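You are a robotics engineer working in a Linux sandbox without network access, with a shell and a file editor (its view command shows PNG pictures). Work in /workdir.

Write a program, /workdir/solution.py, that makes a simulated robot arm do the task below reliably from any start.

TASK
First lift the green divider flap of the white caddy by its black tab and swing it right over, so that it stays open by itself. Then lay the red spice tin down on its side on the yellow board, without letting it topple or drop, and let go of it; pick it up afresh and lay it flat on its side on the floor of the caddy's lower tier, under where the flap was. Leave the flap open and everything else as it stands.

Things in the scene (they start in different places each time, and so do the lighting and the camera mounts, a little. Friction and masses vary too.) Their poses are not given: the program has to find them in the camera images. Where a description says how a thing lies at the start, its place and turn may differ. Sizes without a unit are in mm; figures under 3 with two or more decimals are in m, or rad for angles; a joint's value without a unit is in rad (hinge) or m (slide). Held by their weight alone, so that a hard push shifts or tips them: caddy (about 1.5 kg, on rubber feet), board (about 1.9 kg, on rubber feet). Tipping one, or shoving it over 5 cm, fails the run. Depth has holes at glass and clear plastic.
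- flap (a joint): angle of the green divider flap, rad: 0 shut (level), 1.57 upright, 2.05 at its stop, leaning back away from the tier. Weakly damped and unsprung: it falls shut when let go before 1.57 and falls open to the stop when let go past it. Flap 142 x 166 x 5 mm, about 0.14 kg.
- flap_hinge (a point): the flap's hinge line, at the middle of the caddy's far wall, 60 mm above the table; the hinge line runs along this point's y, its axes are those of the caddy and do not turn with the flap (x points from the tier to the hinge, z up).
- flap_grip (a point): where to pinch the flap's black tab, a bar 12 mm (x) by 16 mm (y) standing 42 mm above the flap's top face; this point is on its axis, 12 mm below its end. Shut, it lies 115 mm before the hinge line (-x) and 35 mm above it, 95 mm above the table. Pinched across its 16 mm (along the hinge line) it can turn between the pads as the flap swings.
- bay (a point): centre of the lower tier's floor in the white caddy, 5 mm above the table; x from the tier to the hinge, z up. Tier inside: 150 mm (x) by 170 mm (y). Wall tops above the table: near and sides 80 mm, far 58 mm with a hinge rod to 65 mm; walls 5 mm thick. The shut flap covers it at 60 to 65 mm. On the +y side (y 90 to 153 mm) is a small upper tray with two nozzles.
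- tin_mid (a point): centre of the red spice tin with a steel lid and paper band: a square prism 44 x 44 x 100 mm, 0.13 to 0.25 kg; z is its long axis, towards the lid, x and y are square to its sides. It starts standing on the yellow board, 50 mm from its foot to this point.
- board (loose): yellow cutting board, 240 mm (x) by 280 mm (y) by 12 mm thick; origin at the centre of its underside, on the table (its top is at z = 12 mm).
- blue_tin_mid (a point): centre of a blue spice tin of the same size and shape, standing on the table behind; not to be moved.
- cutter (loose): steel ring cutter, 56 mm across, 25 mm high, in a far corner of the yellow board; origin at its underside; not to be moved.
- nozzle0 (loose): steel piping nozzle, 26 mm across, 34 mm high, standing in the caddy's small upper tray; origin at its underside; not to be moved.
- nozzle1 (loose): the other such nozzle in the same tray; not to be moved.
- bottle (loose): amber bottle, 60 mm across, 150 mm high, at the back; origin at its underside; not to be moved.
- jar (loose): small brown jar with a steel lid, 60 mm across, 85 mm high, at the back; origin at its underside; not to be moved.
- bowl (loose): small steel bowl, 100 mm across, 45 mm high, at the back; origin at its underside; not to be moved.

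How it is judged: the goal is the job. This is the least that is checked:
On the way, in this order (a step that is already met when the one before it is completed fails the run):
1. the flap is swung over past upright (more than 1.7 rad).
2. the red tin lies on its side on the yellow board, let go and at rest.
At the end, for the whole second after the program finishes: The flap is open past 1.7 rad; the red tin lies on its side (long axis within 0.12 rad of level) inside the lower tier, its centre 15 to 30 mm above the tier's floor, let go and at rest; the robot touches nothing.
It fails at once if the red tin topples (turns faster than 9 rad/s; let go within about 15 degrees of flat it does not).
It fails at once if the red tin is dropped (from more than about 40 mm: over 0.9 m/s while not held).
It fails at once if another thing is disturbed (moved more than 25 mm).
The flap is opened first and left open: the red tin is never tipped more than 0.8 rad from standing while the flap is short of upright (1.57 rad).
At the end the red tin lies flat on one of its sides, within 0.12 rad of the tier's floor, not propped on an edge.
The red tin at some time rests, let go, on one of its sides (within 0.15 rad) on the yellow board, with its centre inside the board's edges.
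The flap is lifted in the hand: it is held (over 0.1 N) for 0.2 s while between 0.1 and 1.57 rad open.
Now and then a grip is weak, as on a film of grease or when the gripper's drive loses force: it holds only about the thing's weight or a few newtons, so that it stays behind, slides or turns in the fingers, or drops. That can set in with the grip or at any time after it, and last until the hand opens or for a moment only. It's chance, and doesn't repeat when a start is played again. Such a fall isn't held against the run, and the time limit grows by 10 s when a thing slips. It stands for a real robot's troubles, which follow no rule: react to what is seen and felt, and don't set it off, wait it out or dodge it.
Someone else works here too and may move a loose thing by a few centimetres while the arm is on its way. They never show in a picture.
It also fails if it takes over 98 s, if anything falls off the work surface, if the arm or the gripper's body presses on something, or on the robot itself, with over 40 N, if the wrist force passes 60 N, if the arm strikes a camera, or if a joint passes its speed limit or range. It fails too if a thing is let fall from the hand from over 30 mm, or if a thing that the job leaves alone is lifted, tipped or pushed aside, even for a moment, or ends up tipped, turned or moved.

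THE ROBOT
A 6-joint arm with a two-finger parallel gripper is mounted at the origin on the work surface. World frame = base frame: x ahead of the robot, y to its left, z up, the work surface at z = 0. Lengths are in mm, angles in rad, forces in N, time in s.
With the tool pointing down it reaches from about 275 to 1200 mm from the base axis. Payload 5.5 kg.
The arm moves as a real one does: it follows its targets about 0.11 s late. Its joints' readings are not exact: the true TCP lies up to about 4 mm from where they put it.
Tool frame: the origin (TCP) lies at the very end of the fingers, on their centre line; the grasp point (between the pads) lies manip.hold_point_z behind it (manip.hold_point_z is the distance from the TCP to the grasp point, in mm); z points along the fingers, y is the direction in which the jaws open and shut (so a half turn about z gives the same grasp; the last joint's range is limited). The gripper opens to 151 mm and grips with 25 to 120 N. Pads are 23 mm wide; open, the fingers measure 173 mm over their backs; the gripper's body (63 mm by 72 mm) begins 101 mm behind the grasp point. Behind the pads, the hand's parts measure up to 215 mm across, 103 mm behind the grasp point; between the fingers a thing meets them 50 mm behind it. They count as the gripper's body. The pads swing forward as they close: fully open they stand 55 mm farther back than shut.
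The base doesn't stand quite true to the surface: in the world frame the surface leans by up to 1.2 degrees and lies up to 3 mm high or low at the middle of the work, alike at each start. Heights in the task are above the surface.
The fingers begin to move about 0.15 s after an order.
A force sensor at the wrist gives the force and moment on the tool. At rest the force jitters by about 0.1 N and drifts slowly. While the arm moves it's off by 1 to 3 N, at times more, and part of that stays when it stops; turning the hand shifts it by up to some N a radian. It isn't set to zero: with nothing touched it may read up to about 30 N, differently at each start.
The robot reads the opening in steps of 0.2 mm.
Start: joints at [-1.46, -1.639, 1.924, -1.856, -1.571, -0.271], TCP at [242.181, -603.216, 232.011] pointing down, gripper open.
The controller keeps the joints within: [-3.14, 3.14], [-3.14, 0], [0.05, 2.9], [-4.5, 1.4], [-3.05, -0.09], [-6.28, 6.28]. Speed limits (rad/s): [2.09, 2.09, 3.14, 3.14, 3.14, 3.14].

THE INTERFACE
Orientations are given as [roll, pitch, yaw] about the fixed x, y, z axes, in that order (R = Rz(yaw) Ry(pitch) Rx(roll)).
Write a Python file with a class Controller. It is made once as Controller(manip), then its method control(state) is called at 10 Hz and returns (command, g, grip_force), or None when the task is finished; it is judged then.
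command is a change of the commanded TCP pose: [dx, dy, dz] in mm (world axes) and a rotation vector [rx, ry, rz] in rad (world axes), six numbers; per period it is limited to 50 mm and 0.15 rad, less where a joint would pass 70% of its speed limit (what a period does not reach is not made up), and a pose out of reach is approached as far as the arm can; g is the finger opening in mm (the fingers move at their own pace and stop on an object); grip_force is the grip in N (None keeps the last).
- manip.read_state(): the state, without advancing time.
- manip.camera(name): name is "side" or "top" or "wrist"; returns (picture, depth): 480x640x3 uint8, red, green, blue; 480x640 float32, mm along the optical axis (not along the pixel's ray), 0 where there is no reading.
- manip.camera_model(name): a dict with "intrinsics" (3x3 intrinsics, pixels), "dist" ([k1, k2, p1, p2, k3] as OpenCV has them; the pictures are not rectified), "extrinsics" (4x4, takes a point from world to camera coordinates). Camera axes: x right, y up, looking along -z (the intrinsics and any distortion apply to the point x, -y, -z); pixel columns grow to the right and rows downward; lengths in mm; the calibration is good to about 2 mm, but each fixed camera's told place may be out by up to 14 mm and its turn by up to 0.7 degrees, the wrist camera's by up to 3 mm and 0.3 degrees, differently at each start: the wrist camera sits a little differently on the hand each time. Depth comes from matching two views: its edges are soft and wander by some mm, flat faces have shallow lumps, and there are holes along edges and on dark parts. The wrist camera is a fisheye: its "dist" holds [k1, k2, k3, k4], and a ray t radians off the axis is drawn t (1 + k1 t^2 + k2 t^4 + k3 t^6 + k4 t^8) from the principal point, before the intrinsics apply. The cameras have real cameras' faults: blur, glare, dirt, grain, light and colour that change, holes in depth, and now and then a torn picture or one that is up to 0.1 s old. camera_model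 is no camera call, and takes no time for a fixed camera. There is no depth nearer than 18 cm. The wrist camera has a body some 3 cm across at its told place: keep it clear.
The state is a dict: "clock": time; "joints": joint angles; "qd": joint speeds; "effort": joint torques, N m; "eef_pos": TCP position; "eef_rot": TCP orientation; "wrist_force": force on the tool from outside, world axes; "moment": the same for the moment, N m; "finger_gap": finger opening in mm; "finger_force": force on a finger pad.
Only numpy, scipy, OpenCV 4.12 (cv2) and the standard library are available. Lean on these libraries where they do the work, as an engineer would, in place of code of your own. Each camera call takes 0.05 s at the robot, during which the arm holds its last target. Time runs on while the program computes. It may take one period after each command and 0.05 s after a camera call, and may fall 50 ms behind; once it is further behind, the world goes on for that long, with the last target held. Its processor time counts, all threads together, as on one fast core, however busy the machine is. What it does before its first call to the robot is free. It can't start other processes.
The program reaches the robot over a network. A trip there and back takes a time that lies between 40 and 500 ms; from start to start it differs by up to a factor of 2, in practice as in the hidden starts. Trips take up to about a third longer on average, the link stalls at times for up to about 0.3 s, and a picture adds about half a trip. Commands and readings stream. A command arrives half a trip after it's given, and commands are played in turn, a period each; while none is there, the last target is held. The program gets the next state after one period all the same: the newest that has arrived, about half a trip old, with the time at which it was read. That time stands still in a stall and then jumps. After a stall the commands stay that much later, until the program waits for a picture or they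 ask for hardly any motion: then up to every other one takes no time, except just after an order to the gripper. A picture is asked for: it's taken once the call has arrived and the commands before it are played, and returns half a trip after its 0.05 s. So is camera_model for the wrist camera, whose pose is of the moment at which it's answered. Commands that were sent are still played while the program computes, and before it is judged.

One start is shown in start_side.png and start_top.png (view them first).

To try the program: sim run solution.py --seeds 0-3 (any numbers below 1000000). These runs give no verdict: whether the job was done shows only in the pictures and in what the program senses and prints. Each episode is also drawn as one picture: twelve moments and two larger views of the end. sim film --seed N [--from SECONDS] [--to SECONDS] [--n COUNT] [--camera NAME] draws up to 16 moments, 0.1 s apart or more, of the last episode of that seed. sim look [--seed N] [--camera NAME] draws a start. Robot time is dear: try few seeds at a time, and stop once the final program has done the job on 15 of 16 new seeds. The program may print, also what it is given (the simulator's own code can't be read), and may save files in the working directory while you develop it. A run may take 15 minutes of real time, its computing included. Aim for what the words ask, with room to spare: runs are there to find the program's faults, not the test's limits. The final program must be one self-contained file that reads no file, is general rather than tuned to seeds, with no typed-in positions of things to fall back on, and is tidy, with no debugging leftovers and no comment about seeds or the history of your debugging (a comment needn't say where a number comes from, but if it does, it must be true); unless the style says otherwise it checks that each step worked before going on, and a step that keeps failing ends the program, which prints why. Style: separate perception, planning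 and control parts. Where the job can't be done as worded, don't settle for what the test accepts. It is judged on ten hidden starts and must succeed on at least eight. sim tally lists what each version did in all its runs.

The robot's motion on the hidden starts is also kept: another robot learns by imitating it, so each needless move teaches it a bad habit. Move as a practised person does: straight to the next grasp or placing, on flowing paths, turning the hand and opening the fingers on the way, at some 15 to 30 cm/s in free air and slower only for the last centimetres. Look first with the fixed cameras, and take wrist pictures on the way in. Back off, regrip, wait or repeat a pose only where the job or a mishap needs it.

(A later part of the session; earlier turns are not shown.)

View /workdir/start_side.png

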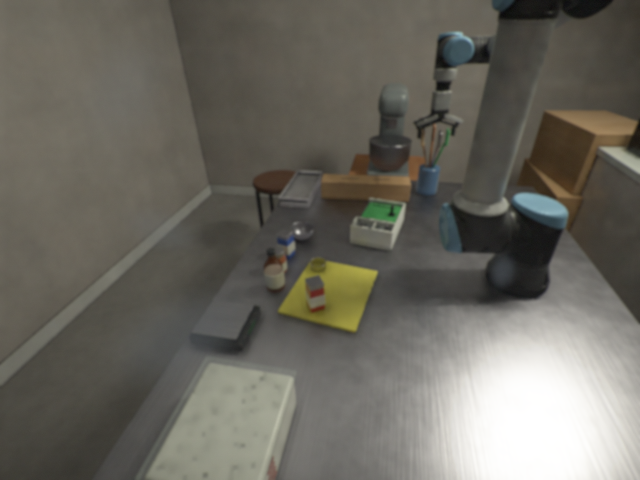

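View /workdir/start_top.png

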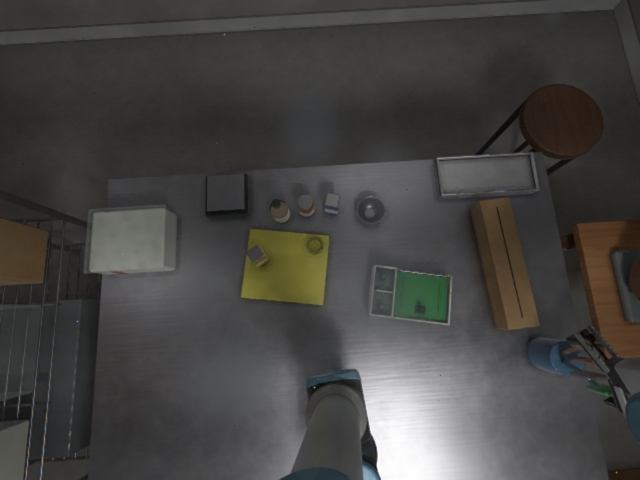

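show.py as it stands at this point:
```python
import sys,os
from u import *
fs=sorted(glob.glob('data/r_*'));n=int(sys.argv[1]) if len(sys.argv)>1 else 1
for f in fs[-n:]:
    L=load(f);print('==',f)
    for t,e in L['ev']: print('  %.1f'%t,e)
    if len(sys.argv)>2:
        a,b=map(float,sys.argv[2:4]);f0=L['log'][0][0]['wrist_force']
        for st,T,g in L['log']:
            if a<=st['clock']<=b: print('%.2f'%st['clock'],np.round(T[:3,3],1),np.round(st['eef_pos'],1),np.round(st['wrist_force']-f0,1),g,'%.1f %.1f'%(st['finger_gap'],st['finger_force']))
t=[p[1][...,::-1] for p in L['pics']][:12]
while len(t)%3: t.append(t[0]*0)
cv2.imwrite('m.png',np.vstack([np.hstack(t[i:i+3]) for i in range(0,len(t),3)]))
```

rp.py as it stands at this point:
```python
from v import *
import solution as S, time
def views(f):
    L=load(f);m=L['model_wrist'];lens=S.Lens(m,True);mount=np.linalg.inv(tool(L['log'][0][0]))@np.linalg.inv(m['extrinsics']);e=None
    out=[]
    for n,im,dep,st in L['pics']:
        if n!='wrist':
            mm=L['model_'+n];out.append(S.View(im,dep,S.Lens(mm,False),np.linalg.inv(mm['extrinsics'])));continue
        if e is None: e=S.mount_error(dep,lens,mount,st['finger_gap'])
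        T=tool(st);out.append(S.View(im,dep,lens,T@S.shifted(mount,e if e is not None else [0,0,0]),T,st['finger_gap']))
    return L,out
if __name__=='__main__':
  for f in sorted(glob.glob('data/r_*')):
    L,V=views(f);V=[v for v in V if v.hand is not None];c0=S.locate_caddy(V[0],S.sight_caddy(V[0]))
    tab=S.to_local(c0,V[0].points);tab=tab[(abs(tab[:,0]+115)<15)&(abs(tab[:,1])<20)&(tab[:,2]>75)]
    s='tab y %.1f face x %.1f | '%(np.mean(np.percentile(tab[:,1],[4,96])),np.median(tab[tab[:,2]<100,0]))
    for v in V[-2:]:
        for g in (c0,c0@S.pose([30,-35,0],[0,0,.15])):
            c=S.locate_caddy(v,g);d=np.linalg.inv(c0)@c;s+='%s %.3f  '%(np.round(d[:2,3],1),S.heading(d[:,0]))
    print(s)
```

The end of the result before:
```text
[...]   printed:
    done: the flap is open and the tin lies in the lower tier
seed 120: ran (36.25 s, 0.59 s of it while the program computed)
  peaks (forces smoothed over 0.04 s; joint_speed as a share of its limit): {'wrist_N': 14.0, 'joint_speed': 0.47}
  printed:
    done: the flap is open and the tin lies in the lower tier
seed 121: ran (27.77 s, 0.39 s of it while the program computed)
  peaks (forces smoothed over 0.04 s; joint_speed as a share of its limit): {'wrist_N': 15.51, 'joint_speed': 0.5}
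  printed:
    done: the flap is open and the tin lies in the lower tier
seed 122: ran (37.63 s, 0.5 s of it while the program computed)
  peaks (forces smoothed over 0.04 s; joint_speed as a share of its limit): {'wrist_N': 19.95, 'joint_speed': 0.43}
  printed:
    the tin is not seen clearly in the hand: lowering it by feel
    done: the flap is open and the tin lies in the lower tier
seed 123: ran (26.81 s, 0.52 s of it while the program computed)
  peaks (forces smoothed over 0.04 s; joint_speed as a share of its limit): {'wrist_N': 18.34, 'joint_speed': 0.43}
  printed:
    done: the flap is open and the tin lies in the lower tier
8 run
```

```bash
cd /workdir; sim run dbg.py --seeds 120 | head -5; python3 show.py 1 | grep -v -e mount -e angle; cp m.png m120.png; sim run dbg.py --seeds 122 | head -6; python3 show.py 1 | grep -v -e mount -e angle -e _board
```

View /workdir/m.png

View /workdir/m120.png

```text
seed 120: ran (36.43 s, 0.54 s of it while the program computed)
  peaks (forces smoothed over 0.04 s; joint_speed as a share of its limit): {'wrist_N': 14.97, 'joint_speed': 0.47}
  printed:
    34.8 done: the flap is open and the tin lies in the lower tier
    /workdir/data/r_1799221781_26353.pkl
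== data/r_1799221781_26353.pkl.log
  0.0 locate_board [ 446.09 -278.77] -0.051
  4.2 locate_caddy [624.98 241.77   2.9 ] 0.092
  4.2 fit_tin [ 473.23 -278.31   62.13] z[ 0.03 -0.04  1.  ] score 0.93
  4.2 locate_board [ 442.32 -264.31] -0.038
  11.3 locate_board [ 443.44 -264.37] -0.053
  11.3 locate_caddy None
  11.3 fit_tin [ 473.7  -278.89   61.45] z[-0.02  0.    1.  ] score 1.00
  15.4 locate_board [ 444.69 -266.75] -0.062
  15.4 locate_caddy [623.4  241.36   3.22] 0.093
  15.4 fit_tin [ 467.65 -243.97   86.94] z[-0.91 -0.41 -0.01] score 1.00
  15.4 locate_held_tin d[-0.6   0.    0.61] turn 0.002
  15.4 support_height 12.0
  17.5 touch at -0.3 F [-3.46  2.48 14.89]
  19.2 locate_board [ 440.45 -265.56] -0.051
  19.2 locate_caddy None
  19.2 fit_tin [ 465.84 -244.68   32.66] z[0.9  0.43 0.01] score 1.00
  22.3 locate_board [ 441.3  -263.09] -0.054
  22.3 locate_caddy [623.36 240.97   3.21] 0.093
  22.3 fit_tin [ 417.29 -285.34   84.7 ] z[0.9  0.43 0.01] score 1.00
  22.3 locate_held_tin d[ 2.11 -0.    2.44] turn 0.001
  22.3 support_height 12.4
  24.5 touch at -0.7 F [-3.01  2.29 14.71]
  25.9 locate_board [ 441.93 -265.28] -0.066
  25.9 locate_caddy None
  25.9 fit_tin [ 414.94 -288.46   32.09] z[0.89 0.45 0.01] score 1.00
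  30.6 locate_board [ 442.03 -264.97] -0.051
  30.6 locate_caddy [624.74 241.2    2.66] 0.093
  30.6 fit_tin [551.99 234.62 127.52] z[1.   0.09 0.01] score 1.00
  30.6 locate_held_tin d[0.05 0.   0.41] turn 0.001
  30.6 support_height 5.4
  33.4 touch at -0.7 F [-1.95 -0.28 10.58]
  34.8 locate_board [ 442.19 -265.04] -0.046
  34.8 locate_caddy [624.89 241.01   2.41] 0.095
  34.8 fit_tin [552.99 234.16  28.62] z[0.99 0.12 0.01] score 1.00
  34.8 done: the flap is open and the tin lies in the lower tier
seed 122: ran (37.53 s, 0.55 s of it while the program computed)
  peaks (forces smoothed over 0.04 s; joint_speed as a share of its limit): {'wrist_N': 21.04, 'joint_speed': 0.43}
  printed:
    22.8 the tin is not seen clearly in the hand: lowering it by feel
    35.9 done: the flap is open and the tin lies in the lower tier
    /workdir/data/r_1799221827_27218.pkl
== data/r_1799221827_27218.pkl.log
  4.4 locate_caddy [616.46 232.09   2.4 ] -0.174
  4.4 fit_tin [ 542.45 -142.69   63.05] z[-0.02 -0.02  1.  ] score 0.94
  10.8 locate_caddy [616.13 230.07   2.98] -0.171
  10.8 fit_tin [ 542.69 -142.79   63.32] z[-0.02 -0.02  1.  ] score 1.00
  14.9 locate_caddy [616.15 231.63   1.97] -0.173
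  14.9 fit_tin [ 537.77 -134.07   88.27] z[-0.83 -0.56 -0.01] score 1.00
  14.9 locate_held_tin d[-0.2  -0.    0.96] turn 0.005
  14.9 support_height 12.0
  16.9 touch at -0.1 F [-2.02  0.96  7.84]
  18.6 locate_caddy [615.29 230.4    1.81] -0.169
  18.6 fit_tin [ 535.75 -134.64   34.24] z[0.83 0.56 0.01] score 1.00
  22.8 locate_caddy [615.39 231.19   2.51] -0.184
  22.8 fit_tin [565.37 240.52 127.3 ] z[ 0.98 -0.17  0.01] score 0.42
  22.8 locate_held_tin None
  22.8 support_height 5.4
  22.8 the tin is not seen clearly in the hand: lowering it by feel
  34.6 touch at -0.2 F [-5.27 -1.49 19.92]
  35.9 locate_caddy [616.46 231.43   2.25] -0.173
  35.9 fit_tin [544.46 242.56  28.82] z[-0.98  0.19 -0.01] score 1.00
  35.9 done: the flap is open and the tin lies in the lower tier
```

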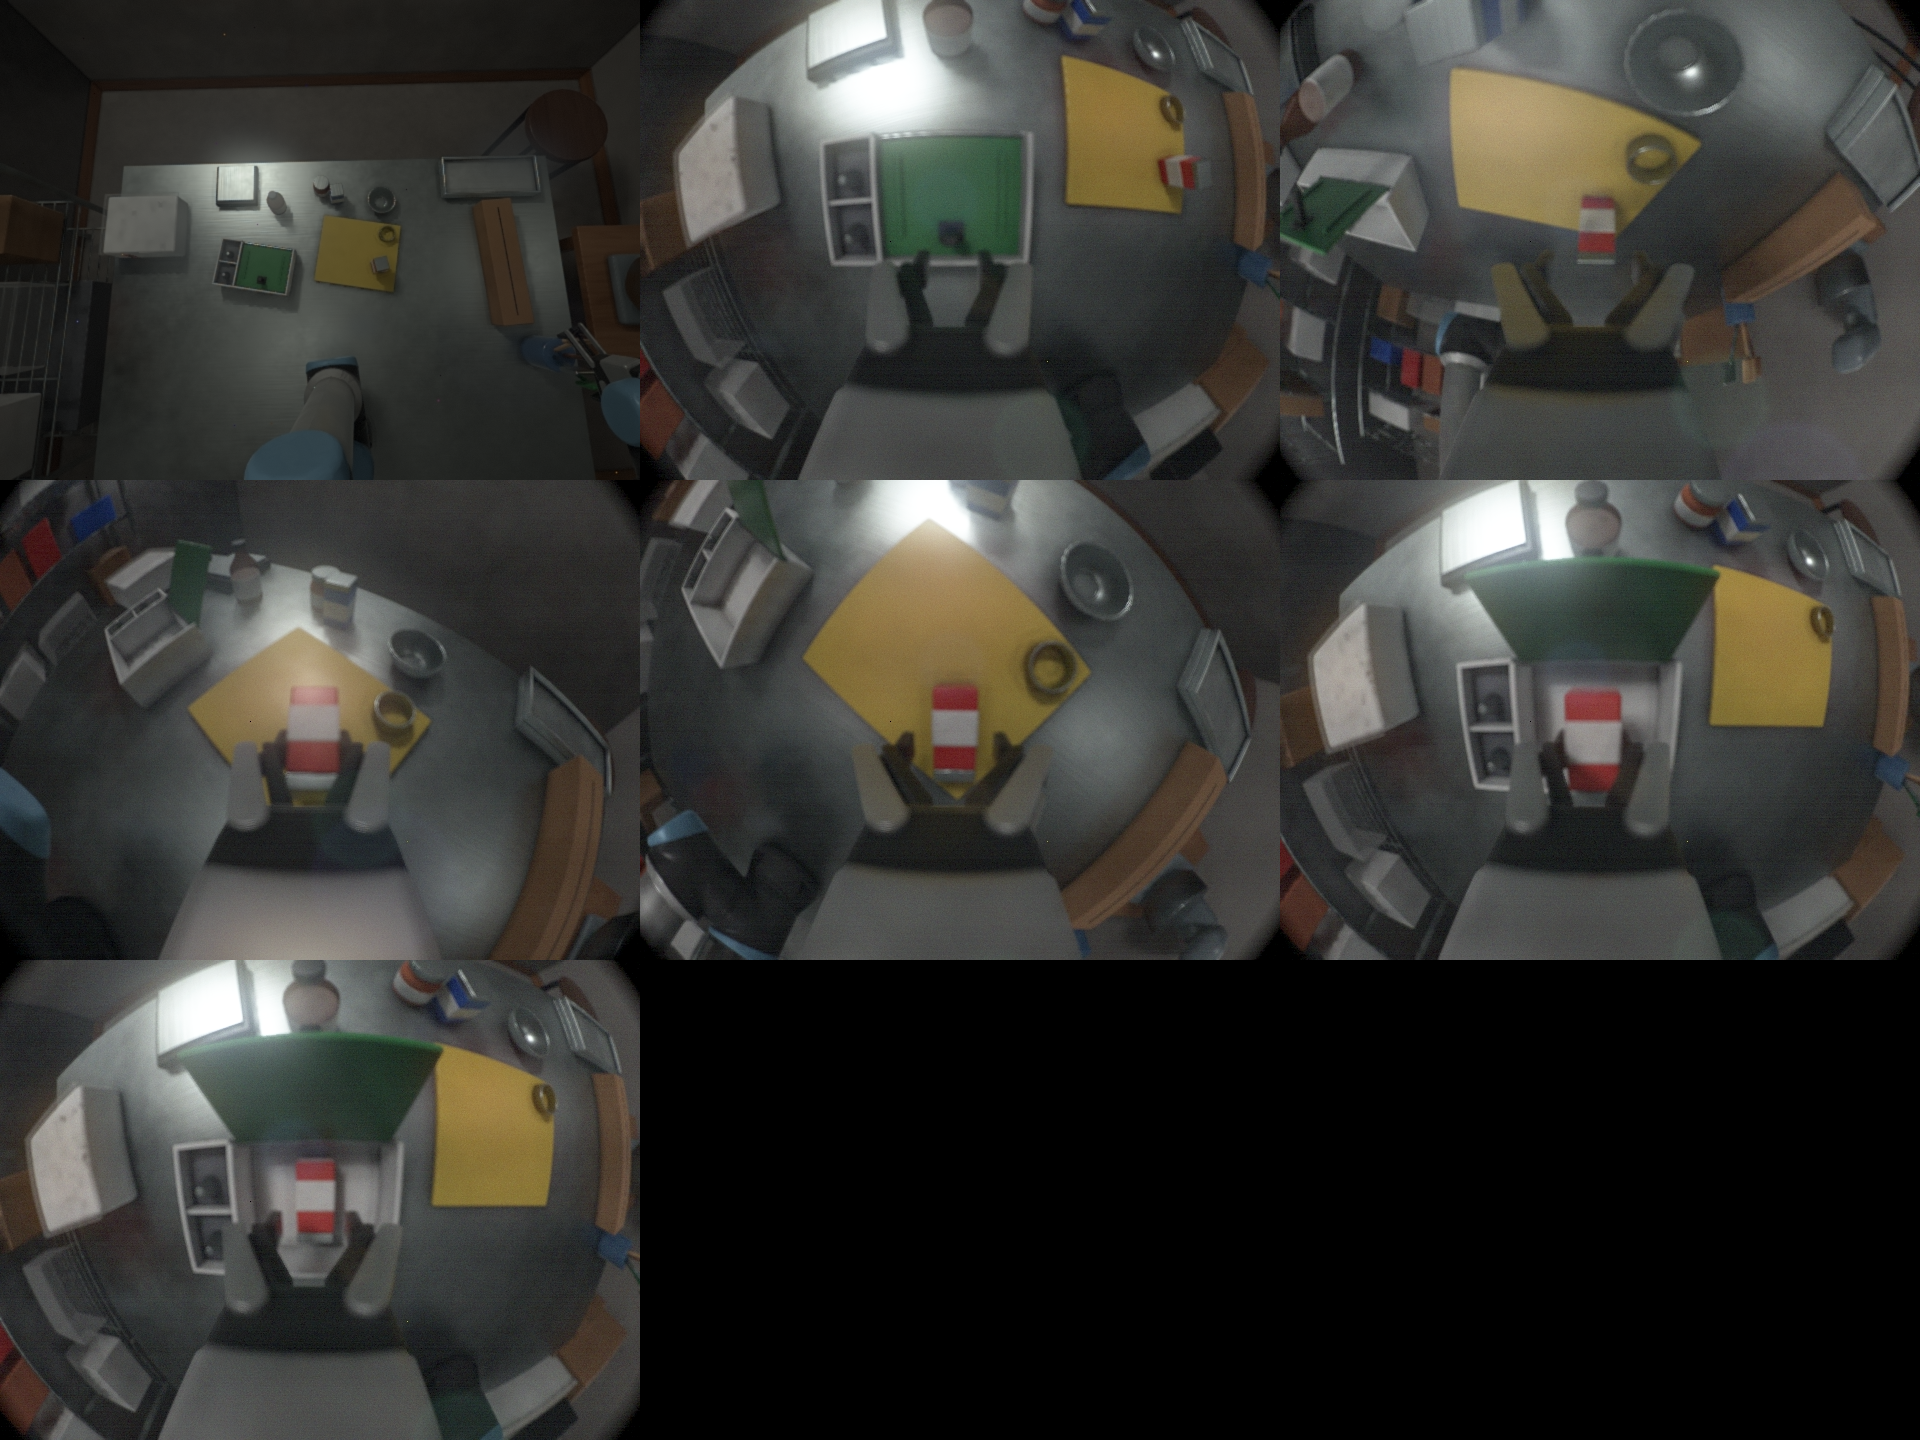

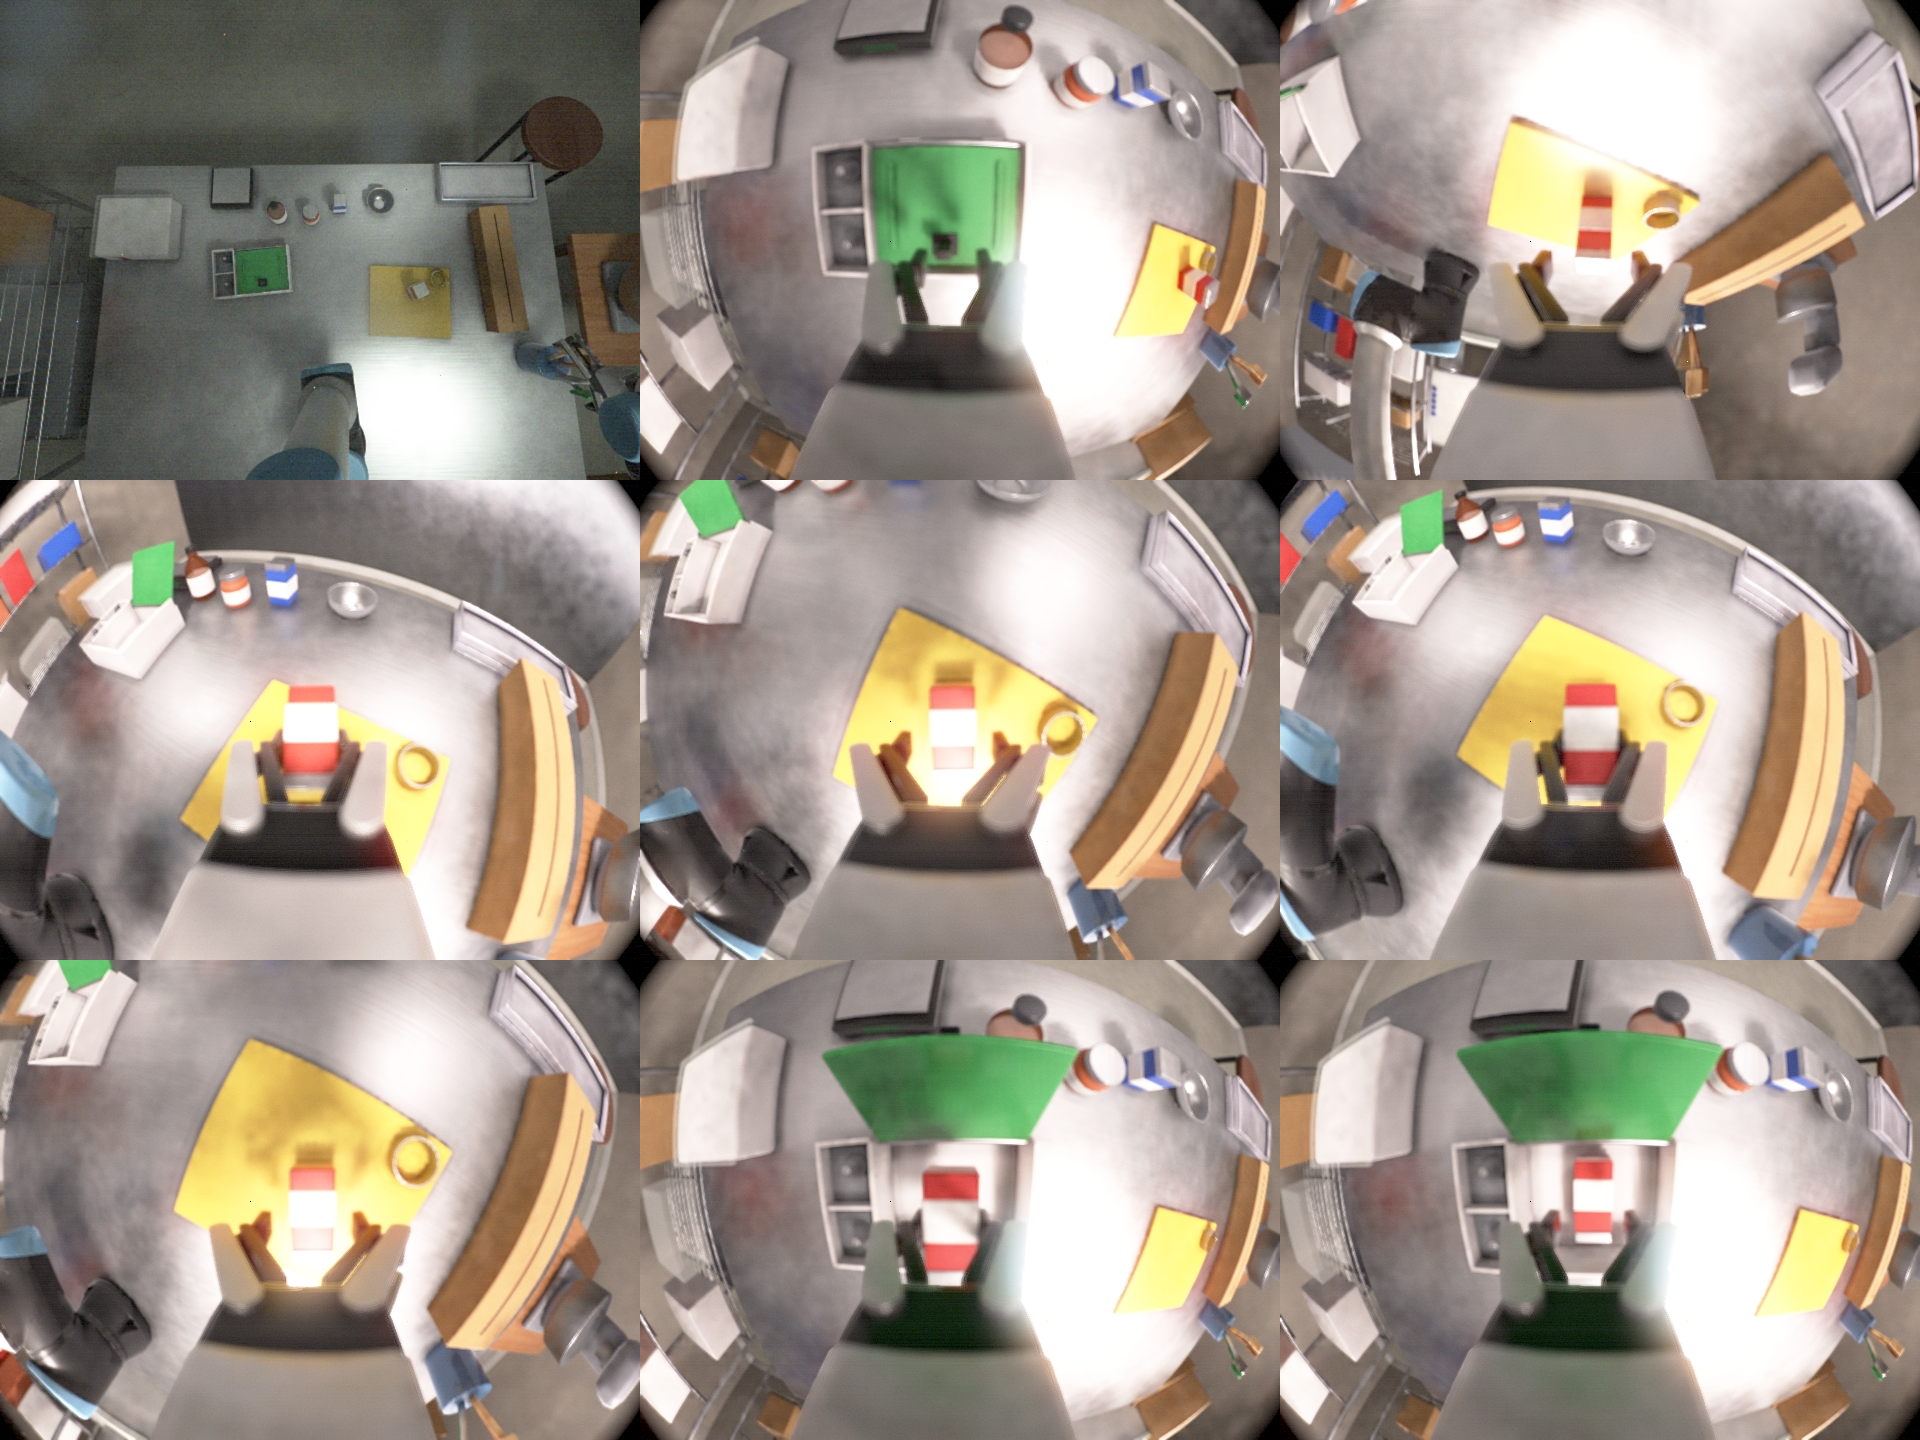

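```bash
cd /workdir; cat > t5.py <<'E'
from rp import *
import sys
for f in sorted(glob.glob('data/r_*'))[-int(sys.argv[1]):]:
    L,V=views(f);W=[v for v in V if v.hand is not None]
    c=S.sight_caddy(V[0]);b=S.locate_board(V[0])
    if c is None or b is None or len(W)<6: continue
    sc=S.Scene(V[0],c,b,S.sight_standing_tin(V[0],b));sc.register(W[0],S.locate_caddy(W[0],S.sight_caddy(W[0])));sc.flap=2.05
    s=f[7:17]
    for v in W[1:]:
        T=v.hand;gap=[p[3]['finger_gap'] for p in L['pics'] if p[0]=='wrist'][W.index(v)]
        if gap<45:
            r=[S.locate_held_tin(v,T@S.pose([0,0,-18],[0,a,0]),sc.caddy) for a in (1.57,)][0];s+=' held:%s'%(r is not None);continue
        if gap<70: continue
        sc.note_board(v);sc.note_caddy(v);t=S.locate_tin(v,sc.tin_near,sc.caddy)
        if t is None: s+=' NOTIN';continue
        sc.note_tin(v,t);P=S.Planner(sc);g=P.grasp(T,sc.tin_stands())
        Q=S.to_world(sc.board,sc.on_board);d=np.linalg.norm(Q[:,:2]-np.median(Q[:,:2],0),axis=1)
        s+=' | lean %.2f gap %d turn %.2f clr %.0f stray %d'%(np.arccos(-g.hand[2,2]),g.gap,S.turn(T,g.hand),P.clearance(S.samples(g.look,g.hand,20),g.gap).min(),(d>45).sum())
        if len(sys.argv)>2: print(S.to_local(T,Q[d>45]).round(),P.reachable(T))
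    print(s)
E
python3 t5.py 2 v; python3 t5.py 30
```

```text
[] True
[[-14. -49.  37.]] True
[[-18. 102.  36.]] True
1799221781 | lean 0.78 gap 74 turn 0.06 clr 29 stray 0 held:True | lean 0.51 gap 60 turn 0.50 clr 11 stray 1 held:True | lean 0.01 gap 74 turn 0.03 clr 50 stray 1 held:True
[] True
[] True
1799221827 | lean 0.78 gap 74 turn 0.01 clr 62 stray 0 held:True | lean 0.01 gap 74 turn 0.02 clr 58 stray 0 held:False
1799220470 | lean 0.78 gap 74 turn 0.04 clr 28 stray 0 held:True | lean 0.01 gap 74 turn 0.04 clr 49 stray 0 held:True
1799220537 | lean 0.78 gap 74 turn 0.03 clr 65 stray 0 held:True | lean 0.01 gap 74 turn 0.02 clr inf stray 0 held:True
1799220538 | lean 0.78 gap 74 turn 0.04 clr 44 stray 0 held:True | lean 0.01 gap 74 turn 0.01 clr 37 stray 0 held:True
1799220540 | lean 0.78 gap 74 turn 0.03 clr 74 stray 0 held:True | lean 0.01 gap 74 turn 0.06 clr 60 stray 0 held:True
1799220541 | lean 0.78 gap 74 turn 0.03 clr inf stray 0 held:True | lean 0.02 gap 74 turn 0.09 clr 53 stray 0 held:True
1799220568 | lean 0.78 gap 74 turn 0.05 clr 25 stray 0 held:True | lean 0.01 gap 74 turn 0.06 clr inf stray 0 held:True
1799220790 | lean 0.78 gap 74 turn 0.01 clr 27 stray 0 held:True | lean 0.01 gap 74 turn 0.01 clr 44 stray 0 held:True
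1799220936 | lean 0.79 gap 74 turn 0.04 clr 63 stray 0 held:True held:True | lean 0.78 gap 74 turn 0.01 clr 61 stray 0 held:True | lean 0.01 gap 74 turn 0.01 clr 55 stray 0 | lean 0.01 gap 74 turn 0.03 clr 42 stray 0 | lean 0.01 gap 74 turn 0.04 clr 48 stray 0 held:True
1799220985 | lean 0.78 gap 74 turn 0.04 clr 51 stray 0 held:True | lean 0.01 gap 74 turn 0.01 clr 35 stray 0 held:True
1799221086 | lean 0.78 gap 74 turn 0.04 clr 21 stray 0 held:True | lean 0.01 gap 74 turn 0.06 clr 83 stray 0 held:True
1799221122 | lean 0.78 gap 74 turn 0.02 clr 48 stray 0 held:True | lean 0.01 gap 74 turn 0.01 clr 76 stray 0 held:True
1799221122 | lean 0.78 gap 74 turn 0.09 clr 60 stray 0 held:True | lean 0.01 gap 74 turn 0.01 clr 72 stray 0 held:True
1799221122 | lean 0.78 gap 74 turn 0.03 clr 27 stray 0 held:True | lean 0.01 gap 74 turn 0.01 clr 52 stray 0 held:True
1799221122 | lean 0.78 gap 74 turn 0.02 clr 66 stray 0 held:True | lean 0.01 gap 74 turn 0.01 clr inf stray 0 held:True
1799221155 | lean 0.79 gap 74 turn 0.00 clr 72 stray 0 held:True | lean 0.00 gap 74 turn 0.06 clr 81 stray 0 held:True
1799221156 | lean 0.78 gap 74 turn 0.01 clr 41 stray 0 held:True | lean 0.01 gap 74 turn 0.01 clr 78 stray 2 held:True
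1799221156 | lean 0.78 gap 74 turn 0.04 clr 87 stray 0 held:True | lean 0.01 gap 74 turn 0.01 clr 62 stray 1 held:True held:True
1799221157 | lean 0.79 gap 74 turn 0.02 clr 59 stray 0 held:True | lean 0.01 gap 74 turn 0.02 clr 68 stray 0 held:True
1799221265 | lean 0.78 gap 74 turn 0.32 clr 63 stray 0 held:True | lean 0.01 gap 74 turn 0.02 clr 73 stray 0 held:True
1799221571 | lean 0.78 gap 74 turn 0.05 clr inf stray 0 | lean 0.78 gap 74 turn 0.05 clr inf stray 0 held:True | lean 0.01 gap 74 turn 0.00 clr 12 stray 1 held:True | lean 0.01 gap 74 turn 0.03 clr 5 stray 1
1799221781 | lean 0.78 gap 74 turn 0.06 clr 29 stray 0 held:True | lean 0.51 gap 60 turn 0.50 clr 11 stray 1 held:True | lean 0.01 gap 74 turn 0.03 clr 50 stray 1 held:True
1799221827 | lean 0.78 gap 74 turn 0.01 clr 62 stray 0 held:True | lean 0.01 gap 74 turn 0.02 clr 58 stray 0 held:False
```

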